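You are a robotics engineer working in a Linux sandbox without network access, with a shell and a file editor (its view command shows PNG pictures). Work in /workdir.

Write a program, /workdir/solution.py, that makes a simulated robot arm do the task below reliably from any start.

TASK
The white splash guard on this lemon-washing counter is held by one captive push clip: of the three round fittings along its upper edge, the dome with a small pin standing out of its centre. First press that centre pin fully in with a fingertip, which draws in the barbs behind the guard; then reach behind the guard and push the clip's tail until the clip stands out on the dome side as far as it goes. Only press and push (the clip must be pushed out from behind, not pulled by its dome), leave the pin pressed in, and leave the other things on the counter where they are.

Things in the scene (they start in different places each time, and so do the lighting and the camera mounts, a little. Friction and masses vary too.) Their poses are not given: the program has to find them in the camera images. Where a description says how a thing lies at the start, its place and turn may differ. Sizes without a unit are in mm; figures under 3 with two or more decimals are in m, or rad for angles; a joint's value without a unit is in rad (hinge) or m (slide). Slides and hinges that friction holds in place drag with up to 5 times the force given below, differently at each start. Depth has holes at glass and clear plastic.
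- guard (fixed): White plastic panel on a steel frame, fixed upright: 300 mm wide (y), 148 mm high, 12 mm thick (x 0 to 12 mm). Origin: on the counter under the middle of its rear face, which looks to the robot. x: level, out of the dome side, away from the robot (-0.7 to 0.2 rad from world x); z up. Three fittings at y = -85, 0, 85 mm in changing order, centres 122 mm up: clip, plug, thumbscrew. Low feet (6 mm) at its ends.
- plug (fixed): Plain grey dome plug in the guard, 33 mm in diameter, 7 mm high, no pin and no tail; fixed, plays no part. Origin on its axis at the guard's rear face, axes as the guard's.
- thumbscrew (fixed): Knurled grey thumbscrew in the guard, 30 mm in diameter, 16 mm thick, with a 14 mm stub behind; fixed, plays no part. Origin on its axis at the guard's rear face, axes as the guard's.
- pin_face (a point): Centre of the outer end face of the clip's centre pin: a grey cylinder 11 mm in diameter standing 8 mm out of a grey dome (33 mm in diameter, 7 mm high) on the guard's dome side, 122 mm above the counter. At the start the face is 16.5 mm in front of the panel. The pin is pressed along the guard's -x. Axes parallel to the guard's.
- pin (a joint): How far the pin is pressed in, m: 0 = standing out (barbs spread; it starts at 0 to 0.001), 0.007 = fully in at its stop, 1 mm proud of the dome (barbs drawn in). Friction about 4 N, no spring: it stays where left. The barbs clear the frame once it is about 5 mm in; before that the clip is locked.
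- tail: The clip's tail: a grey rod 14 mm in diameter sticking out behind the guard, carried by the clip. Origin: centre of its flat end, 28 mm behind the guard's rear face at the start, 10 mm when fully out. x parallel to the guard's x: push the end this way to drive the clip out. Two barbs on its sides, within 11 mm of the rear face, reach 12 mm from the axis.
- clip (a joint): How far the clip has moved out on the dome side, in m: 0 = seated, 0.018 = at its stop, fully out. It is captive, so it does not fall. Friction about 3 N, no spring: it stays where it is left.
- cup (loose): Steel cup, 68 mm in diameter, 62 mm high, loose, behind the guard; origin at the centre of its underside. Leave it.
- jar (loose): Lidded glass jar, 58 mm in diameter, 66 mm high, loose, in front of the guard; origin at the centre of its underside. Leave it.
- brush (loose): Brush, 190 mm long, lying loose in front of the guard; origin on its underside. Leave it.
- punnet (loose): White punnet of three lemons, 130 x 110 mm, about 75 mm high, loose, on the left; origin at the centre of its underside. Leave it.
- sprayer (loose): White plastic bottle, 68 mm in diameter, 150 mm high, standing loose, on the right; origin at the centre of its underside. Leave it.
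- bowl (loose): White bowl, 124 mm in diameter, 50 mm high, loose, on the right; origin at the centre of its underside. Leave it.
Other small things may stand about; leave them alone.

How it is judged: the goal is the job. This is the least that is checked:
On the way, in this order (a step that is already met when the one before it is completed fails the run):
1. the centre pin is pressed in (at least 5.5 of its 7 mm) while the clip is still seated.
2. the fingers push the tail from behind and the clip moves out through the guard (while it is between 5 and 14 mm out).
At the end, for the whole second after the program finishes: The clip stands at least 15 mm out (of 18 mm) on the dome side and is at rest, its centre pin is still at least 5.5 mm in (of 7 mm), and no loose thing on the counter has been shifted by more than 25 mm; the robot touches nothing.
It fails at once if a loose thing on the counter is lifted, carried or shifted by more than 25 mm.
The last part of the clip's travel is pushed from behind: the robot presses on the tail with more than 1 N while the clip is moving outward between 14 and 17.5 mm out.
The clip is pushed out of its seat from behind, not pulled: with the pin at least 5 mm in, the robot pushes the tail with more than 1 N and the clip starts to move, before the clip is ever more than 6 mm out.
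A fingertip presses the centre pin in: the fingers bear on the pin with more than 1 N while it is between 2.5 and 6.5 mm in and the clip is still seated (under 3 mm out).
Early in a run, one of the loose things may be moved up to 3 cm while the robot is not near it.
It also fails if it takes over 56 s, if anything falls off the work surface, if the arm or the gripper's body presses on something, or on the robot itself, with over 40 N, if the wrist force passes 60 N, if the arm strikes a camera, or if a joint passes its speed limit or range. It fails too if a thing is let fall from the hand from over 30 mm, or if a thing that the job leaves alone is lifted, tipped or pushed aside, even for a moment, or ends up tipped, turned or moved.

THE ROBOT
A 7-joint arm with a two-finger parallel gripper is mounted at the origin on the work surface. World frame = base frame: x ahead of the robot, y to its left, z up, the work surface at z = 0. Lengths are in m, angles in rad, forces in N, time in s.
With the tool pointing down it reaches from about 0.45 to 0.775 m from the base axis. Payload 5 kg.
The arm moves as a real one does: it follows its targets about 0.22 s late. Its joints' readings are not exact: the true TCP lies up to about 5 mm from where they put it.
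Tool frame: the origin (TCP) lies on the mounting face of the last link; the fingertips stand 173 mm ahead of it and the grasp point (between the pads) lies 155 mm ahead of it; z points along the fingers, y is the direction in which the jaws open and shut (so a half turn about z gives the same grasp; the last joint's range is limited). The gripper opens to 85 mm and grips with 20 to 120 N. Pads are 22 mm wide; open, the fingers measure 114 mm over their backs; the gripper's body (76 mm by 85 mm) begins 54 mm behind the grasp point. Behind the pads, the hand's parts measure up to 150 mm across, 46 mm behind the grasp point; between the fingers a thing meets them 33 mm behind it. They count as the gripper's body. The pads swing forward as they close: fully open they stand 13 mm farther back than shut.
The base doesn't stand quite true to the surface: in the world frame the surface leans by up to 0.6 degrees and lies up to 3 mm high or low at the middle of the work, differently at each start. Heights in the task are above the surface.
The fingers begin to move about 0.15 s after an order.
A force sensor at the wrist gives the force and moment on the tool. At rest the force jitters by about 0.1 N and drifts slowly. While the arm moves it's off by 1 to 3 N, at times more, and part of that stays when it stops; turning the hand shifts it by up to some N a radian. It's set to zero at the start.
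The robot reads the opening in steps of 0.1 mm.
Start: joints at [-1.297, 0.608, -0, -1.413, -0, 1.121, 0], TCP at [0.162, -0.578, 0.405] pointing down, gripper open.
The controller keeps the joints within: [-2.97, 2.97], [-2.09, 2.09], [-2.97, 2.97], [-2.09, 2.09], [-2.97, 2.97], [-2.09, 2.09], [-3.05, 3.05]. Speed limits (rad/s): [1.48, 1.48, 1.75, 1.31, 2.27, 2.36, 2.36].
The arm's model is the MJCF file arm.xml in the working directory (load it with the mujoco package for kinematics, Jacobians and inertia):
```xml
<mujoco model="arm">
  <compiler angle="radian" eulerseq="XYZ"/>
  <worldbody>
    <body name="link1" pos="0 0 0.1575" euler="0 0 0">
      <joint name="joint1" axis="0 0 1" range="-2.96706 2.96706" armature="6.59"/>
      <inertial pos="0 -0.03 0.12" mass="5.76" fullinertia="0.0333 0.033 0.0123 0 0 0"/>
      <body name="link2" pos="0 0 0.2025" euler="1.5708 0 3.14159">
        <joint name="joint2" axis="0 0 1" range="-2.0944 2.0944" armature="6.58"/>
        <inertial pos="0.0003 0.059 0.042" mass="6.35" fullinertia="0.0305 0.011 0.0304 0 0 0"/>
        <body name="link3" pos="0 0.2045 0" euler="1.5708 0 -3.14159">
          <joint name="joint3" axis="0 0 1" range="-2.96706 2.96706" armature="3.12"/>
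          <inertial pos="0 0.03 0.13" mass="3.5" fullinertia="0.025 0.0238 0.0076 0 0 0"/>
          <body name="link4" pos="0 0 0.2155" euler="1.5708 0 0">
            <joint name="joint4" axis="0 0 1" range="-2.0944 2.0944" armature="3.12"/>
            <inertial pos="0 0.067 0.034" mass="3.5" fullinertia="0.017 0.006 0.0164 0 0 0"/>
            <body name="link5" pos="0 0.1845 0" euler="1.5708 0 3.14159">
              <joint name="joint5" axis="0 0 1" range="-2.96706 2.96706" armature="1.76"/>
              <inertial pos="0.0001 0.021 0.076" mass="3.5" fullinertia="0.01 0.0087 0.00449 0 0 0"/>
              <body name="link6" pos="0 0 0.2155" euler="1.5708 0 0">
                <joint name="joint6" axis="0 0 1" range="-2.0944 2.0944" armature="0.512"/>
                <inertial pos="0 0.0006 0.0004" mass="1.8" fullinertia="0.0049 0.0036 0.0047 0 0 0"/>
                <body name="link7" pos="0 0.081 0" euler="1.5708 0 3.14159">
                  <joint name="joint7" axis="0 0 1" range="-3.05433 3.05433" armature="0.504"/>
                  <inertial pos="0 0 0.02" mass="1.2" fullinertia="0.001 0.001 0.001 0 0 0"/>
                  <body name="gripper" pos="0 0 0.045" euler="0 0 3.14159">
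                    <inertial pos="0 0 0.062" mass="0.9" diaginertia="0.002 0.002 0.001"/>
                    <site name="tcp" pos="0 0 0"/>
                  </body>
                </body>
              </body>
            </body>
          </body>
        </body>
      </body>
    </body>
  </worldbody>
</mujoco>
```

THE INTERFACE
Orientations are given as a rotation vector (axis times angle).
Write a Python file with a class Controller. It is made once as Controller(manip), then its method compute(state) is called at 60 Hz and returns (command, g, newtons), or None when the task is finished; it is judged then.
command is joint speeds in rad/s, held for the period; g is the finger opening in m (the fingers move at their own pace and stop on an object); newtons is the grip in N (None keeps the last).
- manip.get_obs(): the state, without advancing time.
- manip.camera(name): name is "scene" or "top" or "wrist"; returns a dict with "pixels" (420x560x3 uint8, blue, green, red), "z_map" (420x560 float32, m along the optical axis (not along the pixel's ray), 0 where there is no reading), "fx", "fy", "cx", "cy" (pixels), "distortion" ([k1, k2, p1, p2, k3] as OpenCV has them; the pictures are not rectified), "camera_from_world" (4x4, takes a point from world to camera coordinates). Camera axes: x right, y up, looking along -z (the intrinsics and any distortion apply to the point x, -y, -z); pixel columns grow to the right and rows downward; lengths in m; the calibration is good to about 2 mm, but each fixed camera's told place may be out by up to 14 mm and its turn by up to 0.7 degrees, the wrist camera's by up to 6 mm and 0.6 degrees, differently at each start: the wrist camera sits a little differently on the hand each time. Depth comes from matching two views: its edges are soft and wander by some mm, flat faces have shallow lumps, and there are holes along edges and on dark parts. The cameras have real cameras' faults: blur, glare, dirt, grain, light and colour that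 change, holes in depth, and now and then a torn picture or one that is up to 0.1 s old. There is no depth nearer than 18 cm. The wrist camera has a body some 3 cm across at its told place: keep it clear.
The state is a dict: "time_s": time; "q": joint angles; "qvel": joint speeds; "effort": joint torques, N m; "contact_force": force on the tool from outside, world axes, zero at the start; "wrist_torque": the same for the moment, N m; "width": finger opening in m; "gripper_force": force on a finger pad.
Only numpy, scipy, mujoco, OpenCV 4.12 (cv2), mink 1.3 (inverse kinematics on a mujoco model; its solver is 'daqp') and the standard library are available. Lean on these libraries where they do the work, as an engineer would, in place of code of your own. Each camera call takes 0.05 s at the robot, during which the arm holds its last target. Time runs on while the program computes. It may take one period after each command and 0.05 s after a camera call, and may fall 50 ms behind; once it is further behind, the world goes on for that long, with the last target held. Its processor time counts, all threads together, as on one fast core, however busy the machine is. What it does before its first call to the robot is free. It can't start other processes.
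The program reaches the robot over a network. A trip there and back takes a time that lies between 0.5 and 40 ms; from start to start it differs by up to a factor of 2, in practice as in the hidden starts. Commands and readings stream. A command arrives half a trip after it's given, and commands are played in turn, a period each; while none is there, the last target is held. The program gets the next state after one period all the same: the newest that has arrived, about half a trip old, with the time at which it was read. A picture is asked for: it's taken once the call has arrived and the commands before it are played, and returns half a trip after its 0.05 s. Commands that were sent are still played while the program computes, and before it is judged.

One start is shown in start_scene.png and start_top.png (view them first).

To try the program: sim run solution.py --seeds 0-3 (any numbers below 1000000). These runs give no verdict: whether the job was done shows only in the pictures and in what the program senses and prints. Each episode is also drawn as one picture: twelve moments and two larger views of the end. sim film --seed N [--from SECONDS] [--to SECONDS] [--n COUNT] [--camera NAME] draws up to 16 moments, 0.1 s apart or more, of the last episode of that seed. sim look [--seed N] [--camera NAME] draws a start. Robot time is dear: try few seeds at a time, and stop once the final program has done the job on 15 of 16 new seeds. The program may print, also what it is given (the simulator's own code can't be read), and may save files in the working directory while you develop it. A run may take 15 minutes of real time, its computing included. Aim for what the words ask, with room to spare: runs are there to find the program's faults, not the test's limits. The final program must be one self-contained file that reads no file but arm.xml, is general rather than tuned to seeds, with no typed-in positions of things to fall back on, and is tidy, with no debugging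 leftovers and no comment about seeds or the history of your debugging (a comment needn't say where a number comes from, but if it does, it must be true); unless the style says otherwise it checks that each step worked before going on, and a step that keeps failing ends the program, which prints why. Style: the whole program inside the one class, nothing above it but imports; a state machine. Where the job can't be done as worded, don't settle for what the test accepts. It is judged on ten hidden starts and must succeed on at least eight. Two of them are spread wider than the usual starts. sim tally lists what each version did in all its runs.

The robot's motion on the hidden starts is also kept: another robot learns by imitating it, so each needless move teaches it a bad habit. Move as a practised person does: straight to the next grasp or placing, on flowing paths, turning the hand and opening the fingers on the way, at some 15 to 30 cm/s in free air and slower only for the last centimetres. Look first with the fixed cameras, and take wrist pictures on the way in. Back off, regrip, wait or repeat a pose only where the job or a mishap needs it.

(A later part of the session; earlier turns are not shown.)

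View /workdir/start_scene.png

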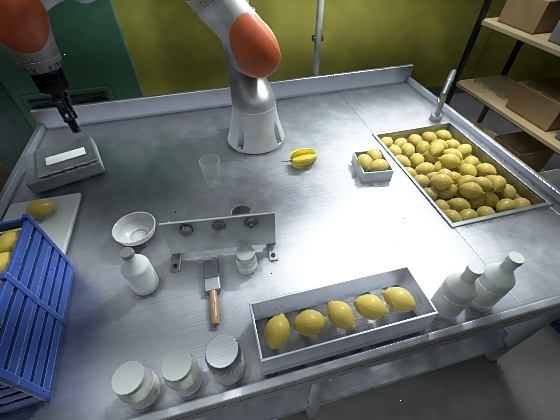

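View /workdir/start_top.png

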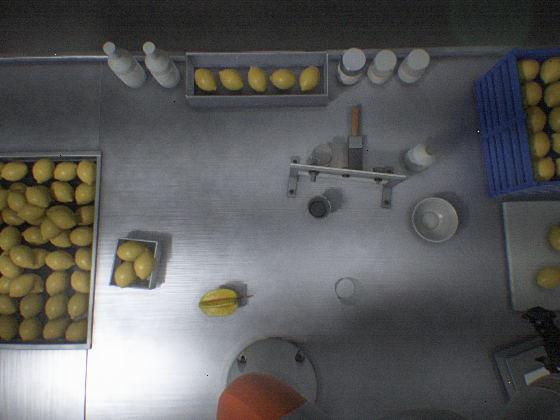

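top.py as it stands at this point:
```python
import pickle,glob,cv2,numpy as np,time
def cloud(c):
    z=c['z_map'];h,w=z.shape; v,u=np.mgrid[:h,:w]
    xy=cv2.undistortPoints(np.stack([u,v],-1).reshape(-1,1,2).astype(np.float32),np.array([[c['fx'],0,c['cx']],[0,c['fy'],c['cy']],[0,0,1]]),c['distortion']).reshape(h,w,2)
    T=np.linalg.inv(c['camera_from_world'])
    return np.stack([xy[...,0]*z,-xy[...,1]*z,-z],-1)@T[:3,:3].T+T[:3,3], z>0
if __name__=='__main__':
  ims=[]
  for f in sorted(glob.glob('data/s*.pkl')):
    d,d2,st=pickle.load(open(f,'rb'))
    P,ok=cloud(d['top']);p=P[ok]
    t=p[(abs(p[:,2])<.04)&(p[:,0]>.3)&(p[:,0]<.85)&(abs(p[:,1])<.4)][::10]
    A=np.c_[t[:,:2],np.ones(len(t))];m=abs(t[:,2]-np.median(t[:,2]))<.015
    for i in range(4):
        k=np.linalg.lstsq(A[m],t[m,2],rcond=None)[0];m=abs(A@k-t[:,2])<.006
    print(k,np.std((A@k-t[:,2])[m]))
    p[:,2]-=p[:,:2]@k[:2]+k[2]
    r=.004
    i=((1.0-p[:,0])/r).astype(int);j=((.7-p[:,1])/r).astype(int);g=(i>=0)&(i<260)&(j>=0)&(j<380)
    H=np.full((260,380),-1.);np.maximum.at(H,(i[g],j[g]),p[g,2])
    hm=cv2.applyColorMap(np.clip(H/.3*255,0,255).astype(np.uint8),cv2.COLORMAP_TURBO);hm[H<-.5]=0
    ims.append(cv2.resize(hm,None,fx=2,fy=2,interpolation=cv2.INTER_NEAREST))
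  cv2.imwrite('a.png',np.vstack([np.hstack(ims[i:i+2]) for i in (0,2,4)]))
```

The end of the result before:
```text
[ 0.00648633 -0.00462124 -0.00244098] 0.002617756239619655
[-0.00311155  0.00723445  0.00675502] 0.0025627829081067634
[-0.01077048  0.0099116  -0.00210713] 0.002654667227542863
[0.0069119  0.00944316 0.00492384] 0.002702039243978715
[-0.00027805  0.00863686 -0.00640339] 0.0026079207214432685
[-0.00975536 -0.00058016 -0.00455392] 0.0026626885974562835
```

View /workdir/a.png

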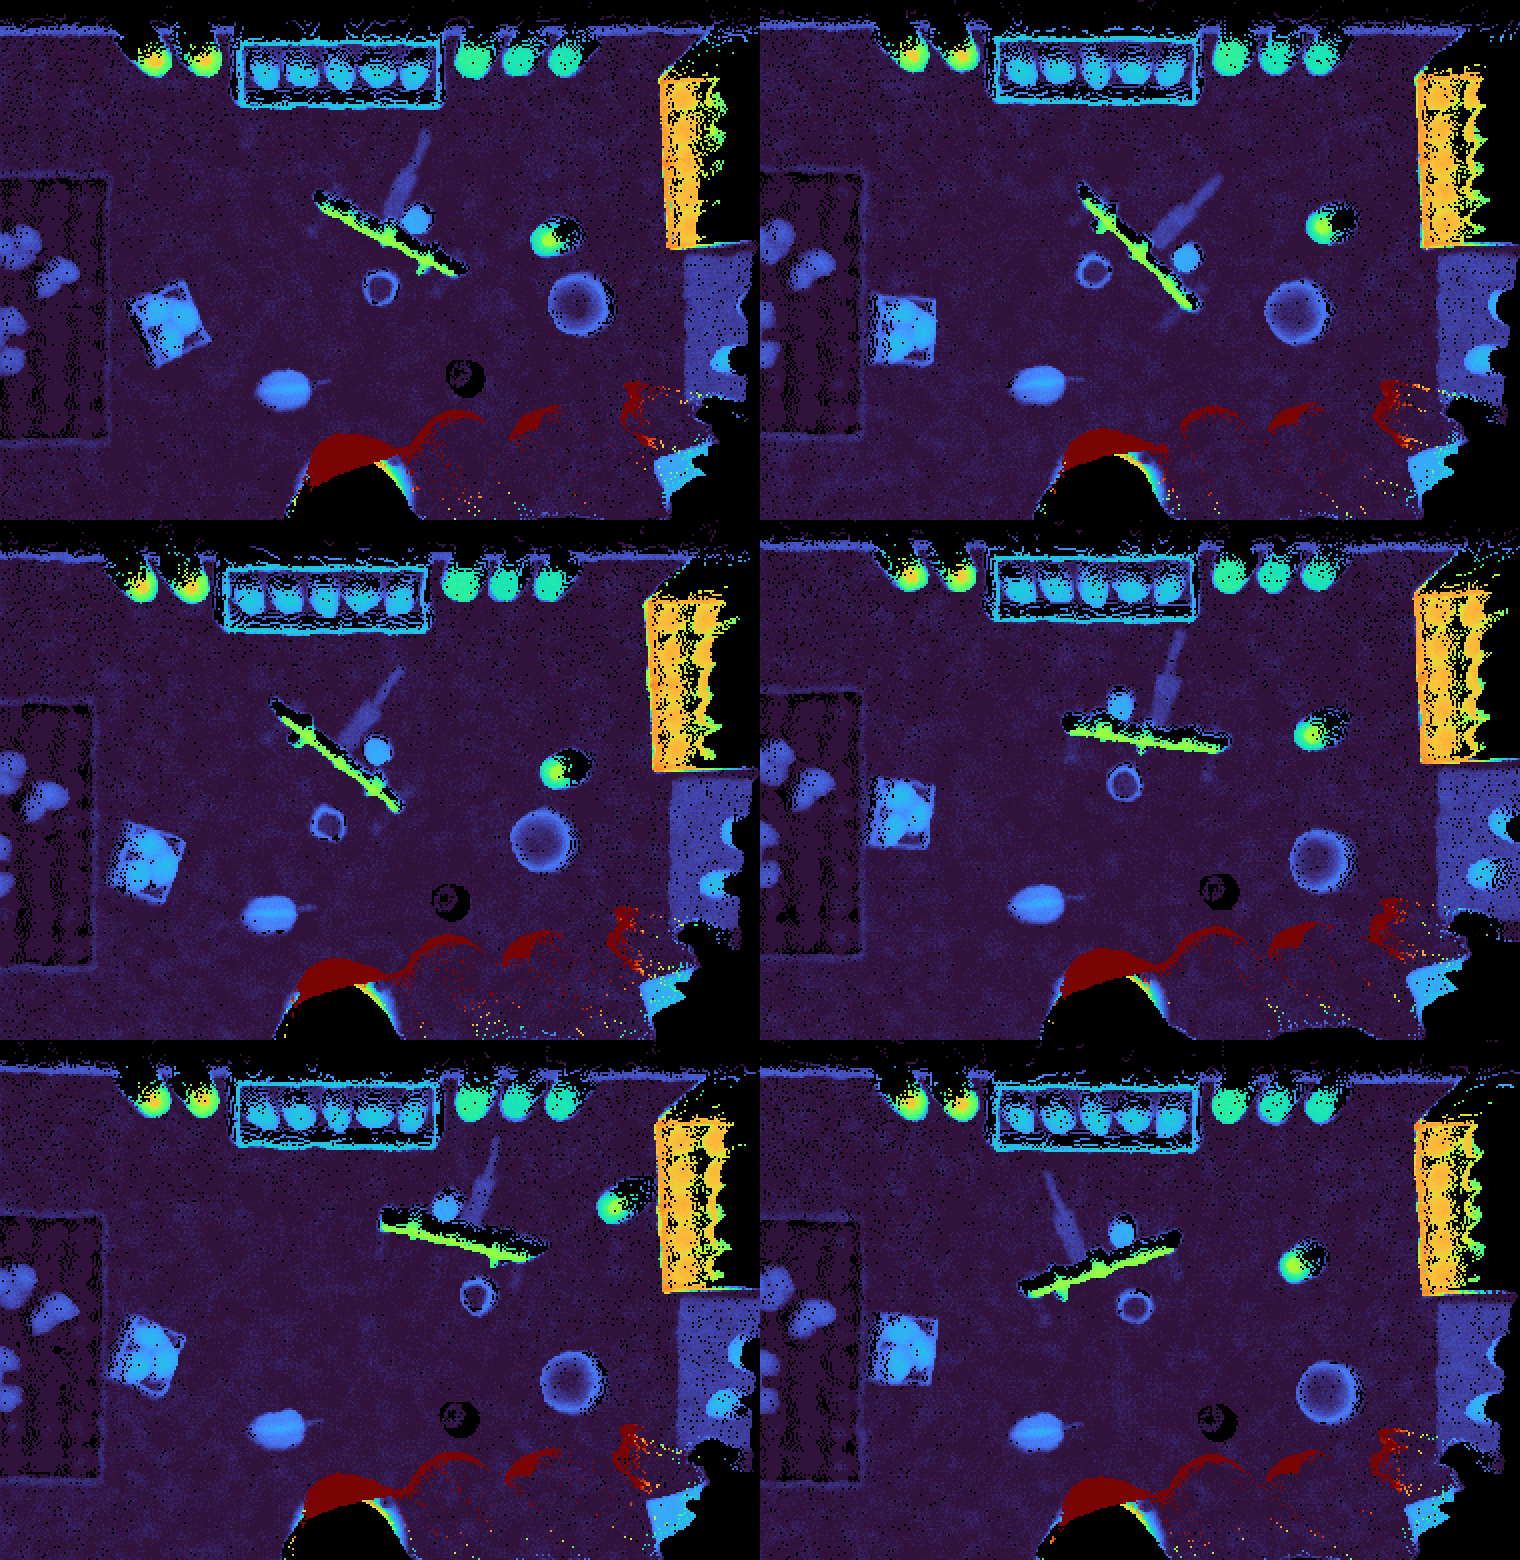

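```bash
cd /workdir; cat > probe2.py <<'E'
import numpy as np, pickle, time, cv2, mujoco
from scipy.spatial.transform import Rotation as Rot
class Controller:
    def __init__(s, m):
        s.m=m; s.model=mujoco.MjModel.from_xml_path('arm.xml'); s.data=mujoco.MjData(s.model)
        s.g=s.run(); s.log=[]; s.pics=[]; s.q=None
    def fk(s,q):
        s.data.qpos[:]=q; mujoco.mj_kinematics(s.model,s.data); mujoco.mj_comPos(s.model,s.data)
        R=s.data.site_xmat[0].reshape(3,3).copy(); return s.data.site_xpos[0]+R[:,2]*.173,R
    def step(s,p,R):
        q=s.q.copy()
        for _ in range(2):
            p0,R0=s.fk(q); J=np.zeros((6,7)); mujoco.mj_jac(s.model,s.data,J[:3],J[3:],p0,s.model.body('gripper').id)
            e=np.r_[p-p0,Rot.from_matrix(R@R0.T).as_rotvec()]; J[:,2]=0
            q+=J.T@np.linalg.solve(J@J.T+1e-5*np.eye(6),e)
        v=(q-s.q)*60; s.q=q; return v
    def cloud(s,c):
        z=c['z_map'];h,w=z.shape; v,u=np.mgrid[:h,:w]
        xy=cv2.undistortPoints(np.stack([u,v],-1).reshape(-1,1,2).astype(np.float32),np.array([[c['fx'],0,c['cx']],[0,c['fy'],c['cy']],[0,0,1]]),c['distortion']).reshape(h,w,2)
        T=np.linalg.inv(c['camera_from_world'])
        return (np.stack([xy[...,0]*z,-xy[...,1]*z,-z],-1)@T[:3,:3].T+T[:3,3])[z>0]
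    def find(s,c):
        p=s.cloud(c); p=p[(p[:,0]>.25)&(p[:,0]<.85)&(abs(p[:,1])<.55)]
        p[:,2]-=np.median(p[:,2])
        h=p[(p[:,2]>.105)&(p[:,2]<.17)]
        G=np.zeros((120,220),np.float32); G[((h[:,0]-.25)/.005).astype(int),((h[:,1]+.55)/.005).astype(int)]=1
        a,b=np.mgrid[-36:37,-36:37]*.005; best=(-1,)
        for yaw in np.arange(-1.1,.6,.03):
            x=a*np.cos(yaw)+b*np.sin(yaw); y=-a*np.sin(yaw)+b*np.cos(yaw)
            K=np.where((abs(x)<.008)&(abs(y)<.15),1,np.where((abs(x)<.05)&(abs(y)<.175),-.3,0)).astype(np.float32)
            S=cv2.filter2D(G,-1,K,borderType=cv2.BORDER_CONSTANT); i=np.unravel_index(S.argmax(),S.shape)
            if S[i]>best[0]: best=(S[i],yaw,np.array([.25+(i[0]+.5)*.005,-.55+(i[1]+.5)*.005,0]))
        _,yaw,o=best; Rg=Rot.from_euler('z',yaw).as_matrix(); l=(h-o)@Rg
        sc=[np.sum((abs(l[:,1]-y)<.012)&(l[:,0]<-.018)&(l[:,0]>-.045)) for y in(-.085,0,.085)]
        print(best,sc)
        return o+Rg@[0,(np.argmax(sc)-1)*.085,0],Rg
    def move(s,p1,R1,T,shots=()):
        p0,R0=s.fk(s.q); w=Rot.from_matrix(R1@R0.T).as_rotvec(); n=int(T*60)
        for i in range(1,n+1):
            u=i/n; u=u**3*(10-15*u+6*u*u)
            if i in shots: s.snap()
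            yield s.step(p0+(p1-p0)*u,Rot.from_rotvec(w*u).as_matrix()@R0)
    def snap(s):
        t=s.st['time_s']; c=s.m.camera('wrist'); s.pics.append((c,t,s.m.get_obs(),s.q.copy()))
    def wait(s,n):
        for i in range(n): yield np.zeros(7)
    def run(s):
        s.top=s.m.camera('top'); s.snap(); o,Rg=s.find(s.top); s.o=o;s.Rg=Rg
        p0,R0=s.fk(s.q); print(R0)
        sg=np.sign(R0[:2,0]@p0[:2]); R=Rg@np.diag([sg,-sg,-1])
        yield from s.move(o+Rg@[-.06,0,.24],R,3.,(120,140,160))
        yield from s.wait(40); s.snap()
        yield from s.move(o+Rg@[.045,0,.26],R,1.2)
        yield from s.wait(40); s.snap()
        yield from s.move(o+Rg@[.045,0,.20],R,1.,(20,30,40))
        yield from s.wait(40); s.snap()
        yield from s.move(o+Rg@[.06,0,.13],R,1.)
        yield from s.wait(40); s.snap()
    def compute(s, st):
        s.st=st
        if s.q is None: s.q=st['q'].copy()
        s.log.append((st,s.q.copy()))
        v=next(s.g,None)
        if v is None:
            pickle.dump(dict(top=s.top,pics=s.pics,log=s.log,o=s.o,Rg=s.Rg),open('data/w%d.pkl'%int(time.time()*1000),'wb')); return None
        return v,0.,40.
E
time sim run probe2.py --seeds 0-2; ls data pics
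cat > v2.py <<'E'
import pickle,glob,cv2,numpy as np
from top import cloud
rows=[]
for f in sorted(glob.glob('data/w*.pkl'))[:2]:
    D=pickle.load(open(f,'rb'));a=[];b=[]
    for i in (4,5,9,10):
        c=D['pics'][i][0];P,ok=cloud(c)
        hm=cv2.applyColorMap(np.clip((P[...,2]-.06)/.1*255,0,255).astype(np.uint8),cv2.COLORMAP_TURBO); hm[~ok]=0
        a.append(c['pixels']);b.append(hm)
    rows+=[np.hstack(a),np.hstack(b)]
cv2.imwrite('a.png',np.vstack(rows))
E
python v2.py
```

View /workdir/a.png

```text
seed 0: ran (11.39 s, 0.09 s of it while the program computed)
  peaks (forces smoothed over 0.04 s; joint_speed as a share of its limit): {'wrist_N': 3.04, 'joint_speed': 0.68}
  printed:
    (np.float32(151.1), np.float64(-0.7999999999999998), array([ 0.4925, -0.0575,  0.    ])) [np.int64(0), np.int64(0), np.int64(19)]
    [[ 2.70387416e-01 -9.62751601e-01  4.01961636e-06]
     [-9.62751601e-01 -2.70387416e-01  3.34807801e-06]
     [-2.13651378e-06 -4.77517025e-06 -1.00000000e+00]]
seed 1: ran (11.39 s, 0.09 s of it while the program computed)
  peaks (forces smoothed over 0.04 s; joint_speed as a share of its limit): {'wrist_N': 3.34, 'joint_speed': 0.78}
  printed:
    (np.float32(158.0), np.float64(-0.6799999999999997), array([0.5175, 0.0225, 0.    ])) [np.int64(0), np.int64(0), np.int64(13)]
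    [[ 2.70392398e-01 -9.62750202e-01 -1.53812403e-06]
     [-9.62750202e-01 -2.70392398e-01  1.64574028e-05]
     [-1.62602649e-05 -2.96912739e-06 -1.00000000e+00]]
seed 2: ran (11.33 s, 0.19 s of it while the program computed)
  peaks (forces smoothed over 0.04 s; joint_speed as a share of its limit): {'wrist_N': 2.56, 'joint_speed': 0.55}
  printed:
    (np.float32(153.7), np.float64(-0.13999999999999924), array([ 0.5575, -0.0675,  0.    ])) [np.int64(0), np.int64(8), np.int64(0)]
    [[ 2.70397614e-01 -9.62748737e-01 -3.27859144e-06]
     [-9.62748737e-01 -2.70397614e-01  1.56221377e-05]
     [-1.59267166e-05 -1.06772898e-06 -1.00000000e+00]]
seed 0 drawn, picture: /workdir/pics/film_9_0.png
seed 1 drawn, picture: /workdir/pics/film_9_1.png
seed 2 drawn, picture: /workdir/pics/film_9_2.png
3 run
data:
s1799216425359.pkl
s1799216426299.pkl
s1799216426490.pkl
s1799216427249.pkl
s1799216434127.pkl
s1799216434350.pkl
w1799216589471.pkl
w1799216590663.pkl
w1799216592257.pkl

pics:
film_9_0.png
film_9_1.png
film_9_2.png

real	0m23.039s
user	0m0.031s
sys	0m0.009s
```

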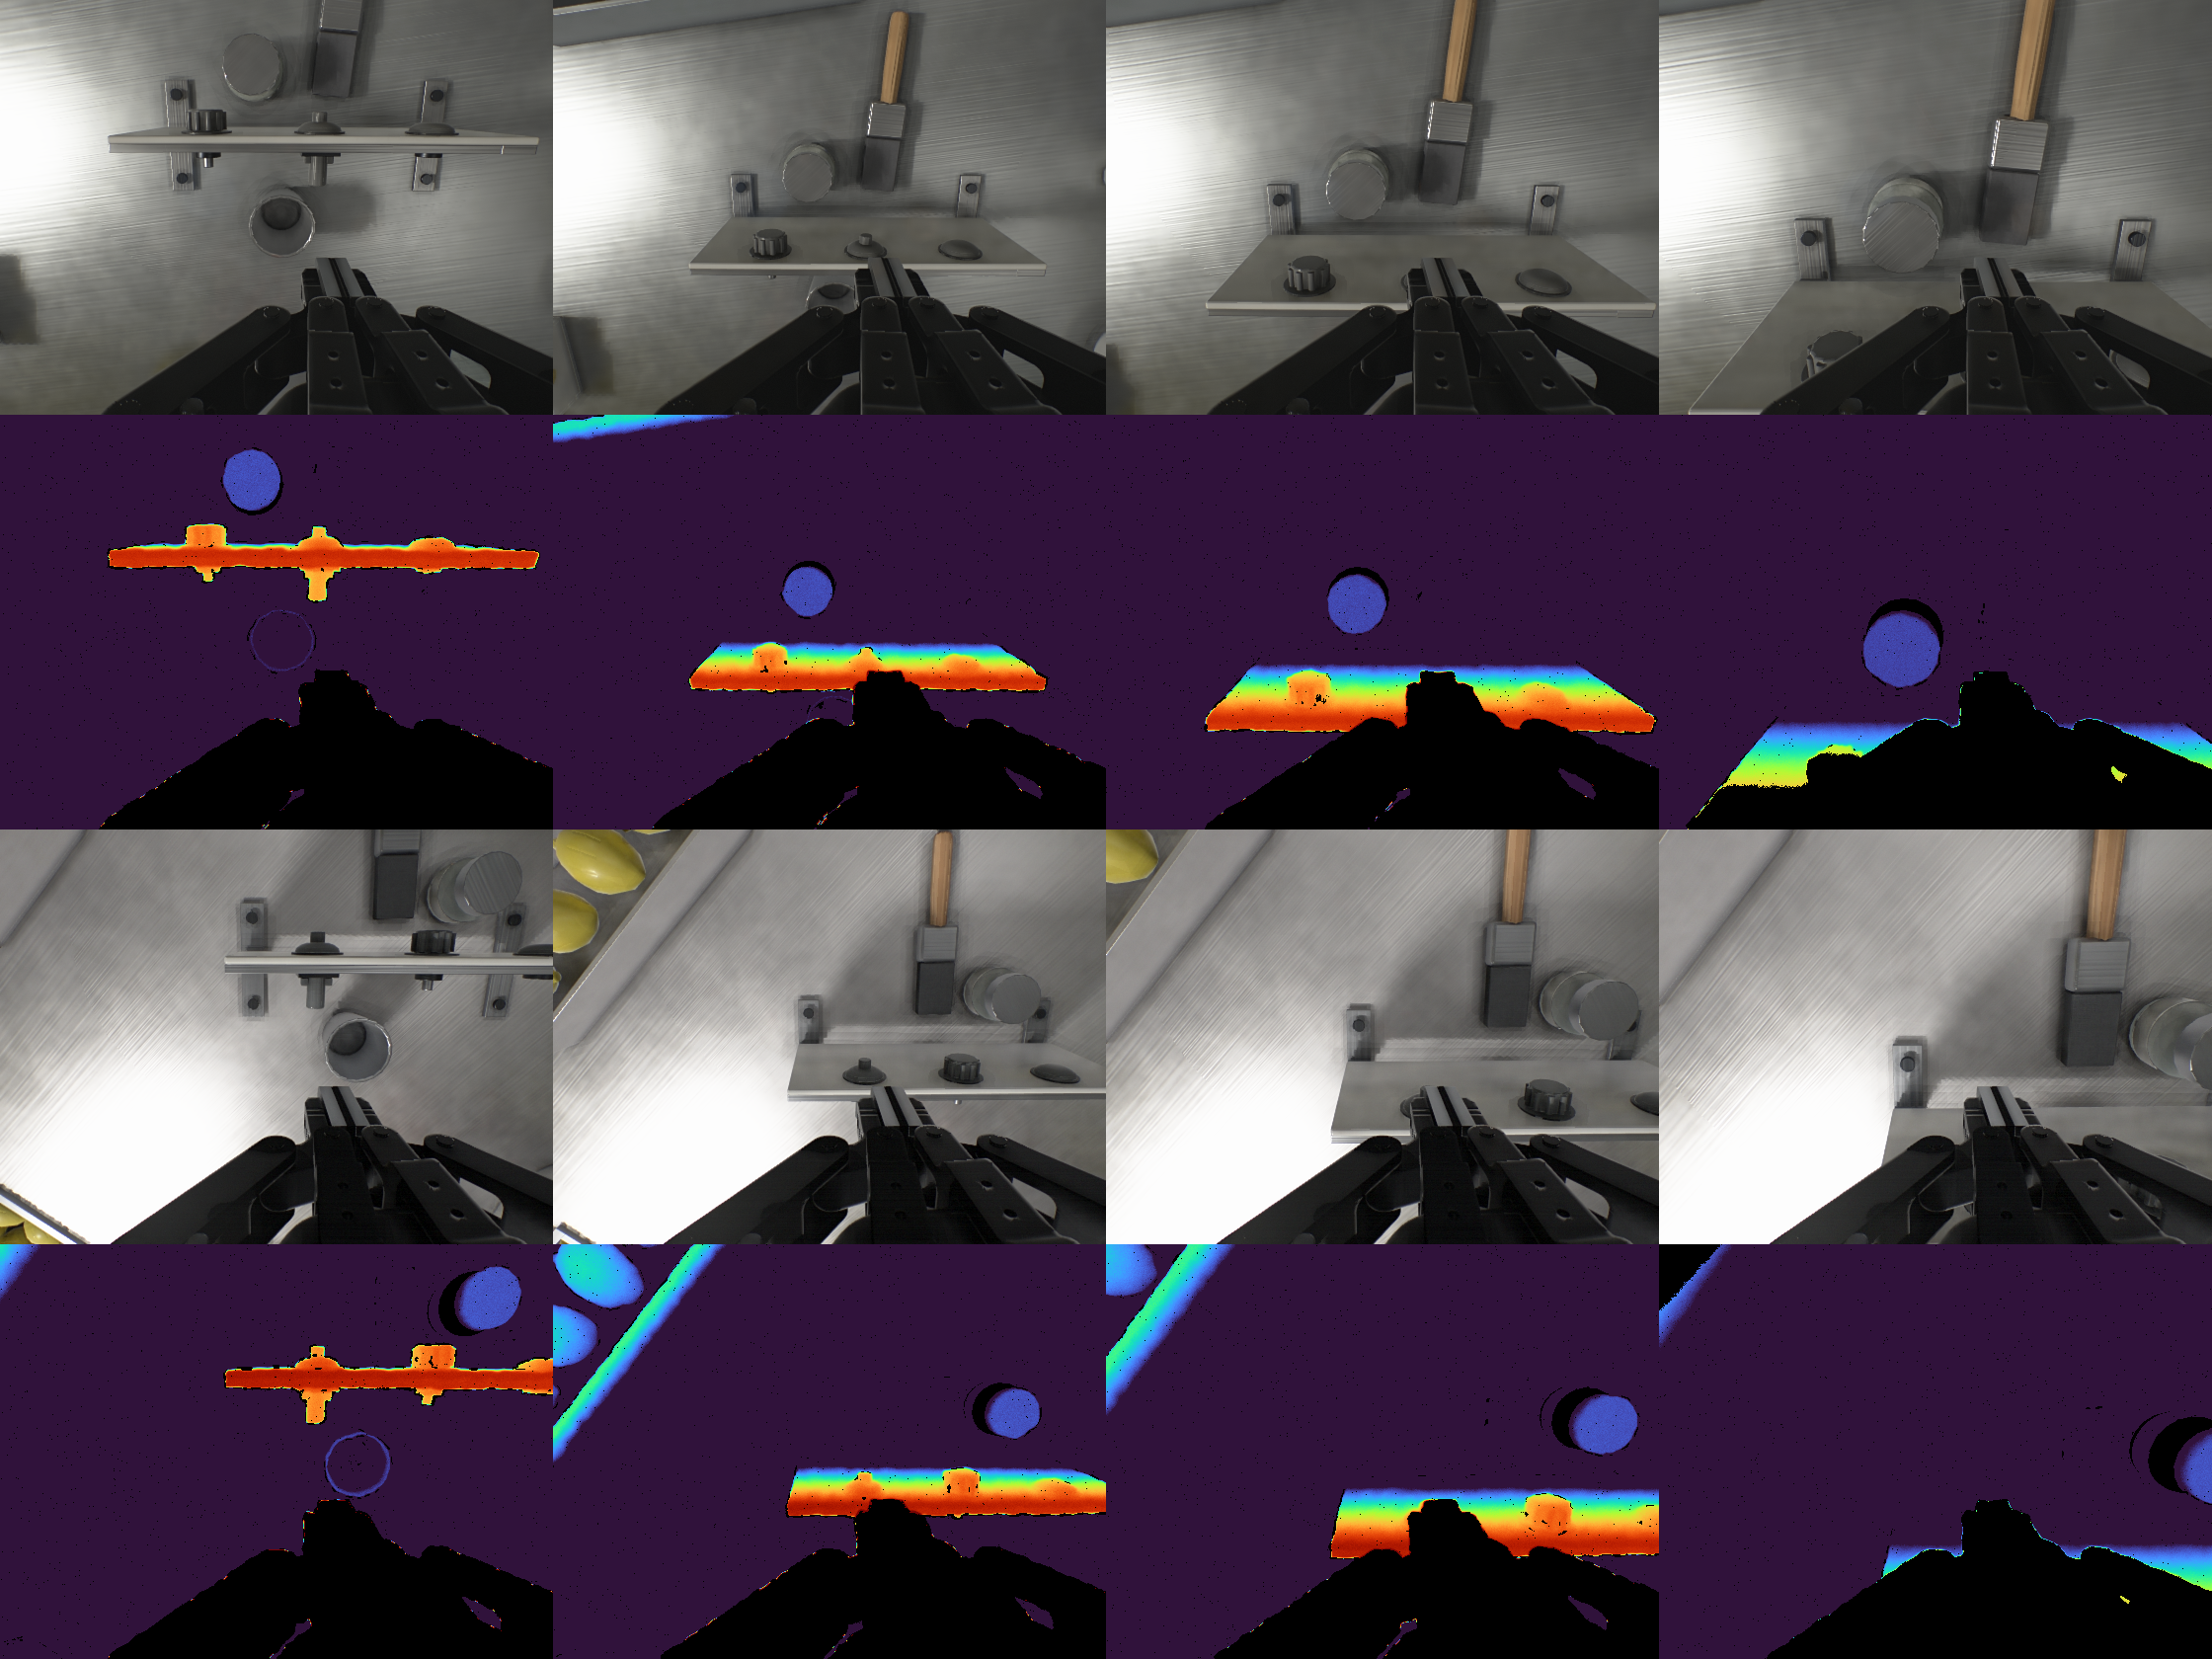

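```bash
cd /workdir; cat > v3.py <<'E'
import pickle,glob,cv2,numpy as np
from top import cloud
from probe2 import Controller
np.set_printoptions(precision=4,suppress=True,linewidth=180)
C=Controller(None);ims=[]
for f in sorted(glob.glob('data/w*.pkl')):
    D=pickle.load(open(f,'rb'));o,Rg=D['o'],D['Rg']
    print(f,o)
    for c,t,st,q in D['pics']:
        p,R=C.fk(st['q']);T=np.linalg.inv(c['camera_from_world'])
        P,ok=cloud(c);l=(P[ok]-o)@Rg
        tl=l[(l[:,2]>.105)&(l[:,2]<.14)&(l[:,0]<-.018)&(l[:,0]>-.06)&(abs(l[:,1])<.03)]
        tp=l[(l[:,2]>.14)&(l[:,2]<.17)&(abs(l[:,0])<.03)&(abs(l[:,1])<.06)]
        print('%.3f %.3f'%(t,st['time_s']),R.T@(T[:3,3]-p),(p-o)@Rg,len(tl),tl.mean(0) if len(tl) else '',np.median(tp,0) if len(tp) else '')
    print(R.T@T[:3,:3])
    c=D['pics'][4][0];a=c['pixels'][240:340,280:400].copy();b=a.copy();b[c['z_map'][240:340,280:400]==0]//=2;b[c['z_map'][240:340,280:400]==0,2]=150
    ims.append(cv2.resize(np.hstack([a,b]),None,fx=6,fy=6,interpolation=cv2.INTER_NEAREST))
    Tc=c['camera_from_world'];p,R=C.fk(D['pics'][4][2]['q'])
    for y in(-.0075,0,.0075):
        x=Tc[:3,:3]@(p+R@[.011,y,0])+Tc[:3,3];u=c['cx']+c['fx']*x[0]/-x[2];v=c['cy']+c['fy']*x[1]/x[2]
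        for k in(0,120):cv2.circle(ims[-1],(int((u-280+k+.5)*6),int((v-240+.5)*6)),4,(0,255,0),-1)
cv2.imwrite('a.png',np.vstack(ims))
for st,q in D['log'][90:330:6]:
    print('%.3f'%st['time_s'],(C.fk(q)[0]-o)@Rg,(C.fk(st['q'])[0]-o)@Rg,st['contact_force']@Rg,st['width'])
E
python v3.py
```

View /workdir/a.png

```text
data/w1799216589471.pkl [ 0.5575 -0.0675  0.    ]
0.000 0.142 [ 0.0689 -0.0229 -0.1422] [-0.3202 -0.5603  0.2317] 0  
2.267 2.350 [ 0.0683 -0.0033 -0.142 ] [-0.1375 -0.1729  0.2375] 1334 [-0.0281 -0.0142  0.127 ] [-0.0142 -0.0365  0.1462]
2.683 2.767 [ 0.0662 -0.01   -0.142 ] [-0.0956 -0.0795  0.2389] 955 [-0.0287 -0.0114  0.1288] [-0.0124 -0.0036  0.1472]
3.100 3.183 [ 0.0669 -0.0167 -0.1421] [-0.0703 -0.023   0.2397] 780 [-0.0299 -0.0103  0.1288] [-0.0112 -0.0025  0.1476]
4.200 4.275 [ 0.0689 -0.0229 -0.1422] [-0.06 -0.    0.24] 735 [-0.03   -0.0097  0.1287] [-0.0106 -0.0021  0.1478]
6.142 6.225 [ 0.0688 -0.0229 -0.1422] [ 0.045 -0.     0.26 ] 34 [-0.027   0.0127  0.1263] [-0.0064  0.0196  0.1475]
6.542 6.625 [ 0.0688 -0.0229 -0.1453] [ 0.0451 -0.      0.2563] 46 [-0.0281  0.013   0.1284] [-0.0064  0.0196  0.1473]
6.792 6.875 [ 0.0689 -0.0229 -0.1455] [ 0.0451 -0.      0.2449] 20 [-0.0238  0.0182  0.1315] [-0.0066  0.0245  0.1472]
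7.042 7.117 [ 0.0688 -0.0229 -0.1455] [ 0.0451 -0.      0.2287] 28 [-0.0291  0.0133  0.1286] [-0.0074  0.0258  0.1472]
8.133 8.217 [ 0.0689 -0.0229 -0.1422] [ 0.045 -0.     0.2  ] 0  [-0.0057  0.0371  0.147 ]
9.883 9.967 [ 0.0689 -0.0229 -0.1422] [ 0.06 -0.    0.13] 0  
[[ 0.0008  0.9624  0.2716]
 [ 1.     -0.001   0.0007]
 [ 0.0009  0.2716 -0.9624]]
data/w1799216590663.pkl [0.5535 0.0017 0.    ]
0.000 0.167 [ 0.0689 -0.0229 -0.1422] [ 0.143  -0.6843  0.2317] 0  
2.242 2.333 [ 0.0778 -0.0039 -0.142 ] [ 0.0058 -0.209   0.2375] 438 [-0.0296 -0.0105  0.1323] [-0.0019 -0.0219  0.153 ]
2.667 2.758 [ 0.0739 -0.0096 -0.142 ] [-0.0298 -0.096   0.239 ] 488 [-0.0279 -0.0091  0.132 ] [-0.0032 -0.0068  0.1529]
3.092 3.183 [ 0.0711 -0.0162 -0.1421] [-0.0513 -0.0276  0.2397] 506 [-0.0272 -0.0081  0.1319] [-0.0039 -0.0048  0.1524]
4.200 4.300 [ 0.0689 -0.0229 -0.1422] [-0.06 -0.    0.24] 559 [-0.0274 -0.0075  0.1315] [-0.0042 -0.0041  0.1522]
6.167 6.267 [ 0.0688 -0.0229 -0.1422] [ 0.045 -0.     0.26 ] 24 [-0.0276  0.0121  0.1278] [0.0003 0.0093 0.1516]
6.583 6.675 [ 0.0688 -0.0229 -0.1439] [0.045  0.     0.2563] 23 [-0.0256  0.0134  0.1258] [0.0001 0.0104 0.1516]
6.842 6.933 [ 0.0688 -0.0229 -0.1455] [0.0451 0.0001 0.2448] 21 [-0.023   0.0114  0.127 ] [0.0004 0.016  0.1513]
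7.100 7.192 [ 0.0689 -0.0229 -0.1461] [0.0451 0.0001 0.2279] 24 [-0.0262  0.0138  0.1265] [0.0001 0.0208 0.1516]
8.208 8.308 [ 0.0689 -0.0229 -0.1422] [ 0.045 -0.     0.2  ] 0  [0.0005 0.0281 0.1515]
9.975 10.075 [ 0.0688 -0.0229 -0.1422] [ 0.06 -0.    0.13] 0  
[[ 0.0008  0.9624  0.2716]
 [ 1.     -0.001   0.0007]
 [ 0.0009  0.2716 -0.9624]]
data/w1799216592257.pkl [0.5709 0.0886 0.    ]
0.000 0.167 [ 0.0689 -0.0229 -0.1422] [ 0.1011 -0.775   0.2317] 0  
2.242 2.333 [ 0.0779 -0.0013 -0.1419] [-0.0059 -0.2372  0.2376] 3 [-0.0191  0.0044  0.1101] [ 0.0202 -0.0449  0.149 ]
2.667 2.758 [ 0.0735 -0.0077 -0.142 ] [-0.0352 -0.1089  0.2391] 0  [ 0.0202 -0.0052  0.1488]
3.092 3.183 [ 0.0708 -0.0152 -0.1421] [-0.0529 -0.0313  0.2398] 0  [ 0.0196 -0.0038  0.1483]
4.200 4.300 [ 0.0689 -0.0229 -0.1422] [-0.06 -0.    0.24] 0  [ 0.0193 -0.0042  0.1482]
6.167 6.267 [ 0.0688 -0.0229 -0.1422] [0.045 0.    0.26 ] 3 [-0.0366  0.0099  0.1243] [ 0.0221 -0.001   0.1479]
6.583 6.675 [ 0.0688 -0.0229 -0.1439] [0.045  0.     0.2563] 0  [ 0.0223 -0.0021  0.1479]
6.842 6.933 [ 0.0688 -0.0229 -0.1455] [0.0451 0.0001 0.2448] 6 [-0.0311  0.0113  0.1182] [ 0.022  -0.0026  0.148 ]
7.100 7.192 [ 0.0689 -0.0229 -0.1461] [0.0451 0.0001 0.2279] 1 [-0.036   0.0262  0.1306] [ 0.0227 -0.0024  0.1479]
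8.208 8.308 [ 0.0689 -0.0229 -0.1422] [0.045 0.    0.2  ] 3 [-0.0236  0.0162  0.1211] [0.0233 0.0099 0.1479]
9.975 10.075 [ 0.0688 -0.0229 -0.1422] [0.06 0.   0.13] 0  
[[ 0.0008  0.9624  0.2716]
 [ 1.     -0.001   0.0007]
 [ 0.0009  0.2716 -0.9624]]
1.758 [ 0.0206 -0.3875  0.2359] [ 0.0488 -0.5031  0.2351] [-0.4407 -0.4911  0.0128] 0.0
1.858 [ 0.0105 -0.3392  0.2364] [ 0.0396 -0.4569  0.2355] [-0.3841  0.9682  2.5876] 0.0
1.958 [ 0.0007 -0.2918  0.2369] [ 0.0301 -0.4098  0.2359] [ 0.0939  0.9145 -0.2905] 0.0
2.058 [-0.0089 -0.246   0.2374] [ 0.0204 -0.3624  0.2363] [-0.9544  0.6293  0.1732] 0.0
2.158 [-0.0179 -0.2027  0.2378] [ 0.0107 -0.3156  0.2367] [ 0.2804  2.5552 -0.7418] 0.0
2.350 [-0.0262 -0.1627  0.2383] [-0.0075 -0.2303  0.2377] [-0.4173  4.4049  0.7283] 0.0
2.450 [-0.0337 -0.1264  0.2386] [-0.0156 -0.1981  0.238 ] [0.0621 1.2055 0.2291] 0.0
2.550 [-0.0404 -0.0945  0.239 ] [-0.022  -0.1711  0.2383] [-0.2749  0.8444 -0.6076] 0.0
2.650 [-0.046  -0.0672  0.2393] [-0.0283 -0.1413  0.2387] [0.0431 1.8287 0.8014] 0.0
2.842 [-0.0507 -0.0449  0.2395] [-0.0399 -0.0887  0.2393] [-0.1789  3.7117  0.1035] 0.0
2.942 [-0.0543 -0.0275  0.2397] [-0.0441 -0.0712  0.2394] [-0.3084  0.7826  0.4174] 0.0
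3.042 [-0.0569 -0.0149  0.2398] [-0.0479 -0.0538  0.2396] [ 0.1271  1.2356 -0.366 ] 0.0
3.233 [-0.0586 -0.0066  0.2399] [-0.0543 -0.0251  0.2398] [-0.1917  3.3577 -0.6806] 0.0
3.333 [-0.0596 -0.0021  0.24  ] [-0.0563 -0.0167  0.2399] [-0.4879  1.7331 -0.4558] 0.0
3.433 [-0.0599 -0.0003  0.24  ] [-0.0577 -0.0103  0.2399] [-0.031   2.0636  0.3008] 0.0
3.533 [-0.06 -0.    0.24] [-0.0588 -0.0055  0.24  ] [-0.747   1.7711 -0.151 ] 0.0
3.633 [-0.06 -0.    0.24] [-0.0594 -0.0026  0.24  ] [ 0.0209  2.1263 -0.3327] 0.0
3.733 [-0.06 -0.    0.24] [-0.0597 -0.0012  0.24  ] [-0.1927  1.8859 -0.1843] 0.0
3.833 [-0.06 -0.    0.24] [-0.0599 -0.0005  0.24  ] [-0.2527  1.8569 -0.2898] 0.0
3.933 [-0.06 -0.    0.24] [-0.06   -0.0002  0.24  ] [-0.3769  1.7193 -0.1348] 0.0
4.033 [-0.06 -0.    0.24] [-0.06   -0.0001  0.24  ] [-0.1213  1.6511 -0.105 ] 0.0
4.133 [-0.06 -0.    0.24] [-0.06 -0.    0.24] [-0.2164  1.7512 -0.2086] 0.0
4.333 [-0.06 -0.    0.24] [-0.06 -0.    0.24] [-0.2415  1.8448 -0.12  ] 0.0
4.433 [-0.0588 -0.      0.2402] [-0.06 -0.    0.24] [-0.2358  1.7755 -0.0647] 0.0
4.533 [-0.0544 -0.      0.2411] [-0.0598 -0.      0.24  ] [-0.5235  1.8445 -0.2285] 0.0
4.633 [-0.0458 -0.      0.2427] [-0.0585  0.      0.2403] [-0.4114  2.0866 -0.1659] 0.0
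4.733 [-0.0335 -0.      0.2451] [-0.0547  0.0001  0.241 ] [-0.742   1.8826  0.1312] 0.0
4.833 [-0.0183 -0.      0.2479] [-0.0478  0.0001  0.2424] [-0.9454  1.8102  0.0522] 0.0
4.933 [-0.002 -0.     0.251] [-0.0374  0.0002  0.2444] [-0.9617  1.5005 -0.0994] 0.0
5.033 [ 0.0137 -0.      0.254 ] [-0.0243  0.0003  0.2468] [-0.5987  1.3454  0.1971] 0.0
5.133 [ 0.0271 -0.      0.2566] [-0.0095  0.0005  0.2497] [0.079  2.1229 0.218 ] 0.0
5.233 [ 0.037  -0.      0.2585] [0.0054 0.0005 0.2525] [-0.2592  2.6013 -0.2134] 0.0
5.333 [ 0.0427 -0.      0.2596] [0.0189 0.0004 0.2551] [0.1114 1.2917 0.0721] 0.0
5.433 [ 0.0448 -0.      0.26  ] [0.0297 0.0003 0.2571] [ 0.741   1.7346 -0.4414] 0.0
5.533 [ 0.045 -0.     0.26 ] [0.0371 0.0002 0.2585] [0.7238 1.957  0.4049] 0.0
5.633 [ 0.045 -0.     0.26 ] [0.0414 0.0001 0.2593] [0.1894 2.0622 0.1174] 0.0
5.733 [ 0.045 -0.     0.26 ] [0.0434 0.     0.2597] [-0.1946  1.8302  0.0901] 0.0
5.833 [ 0.045 -0.     0.26 ] [0.0443 0.     0.2599] [-0.0304  1.6418  0.096 ] 0.0
5.933 [ 0.045 -0.     0.26 ] [0.0447 0.     0.2599] [-0.1298  1.6701 -0.0678] 0.0
6.033 [ 0.045 -0.     0.26 ] [0.0449 0.     0.26  ] [-0.2347  1.4903  0.1231] 0.0
```

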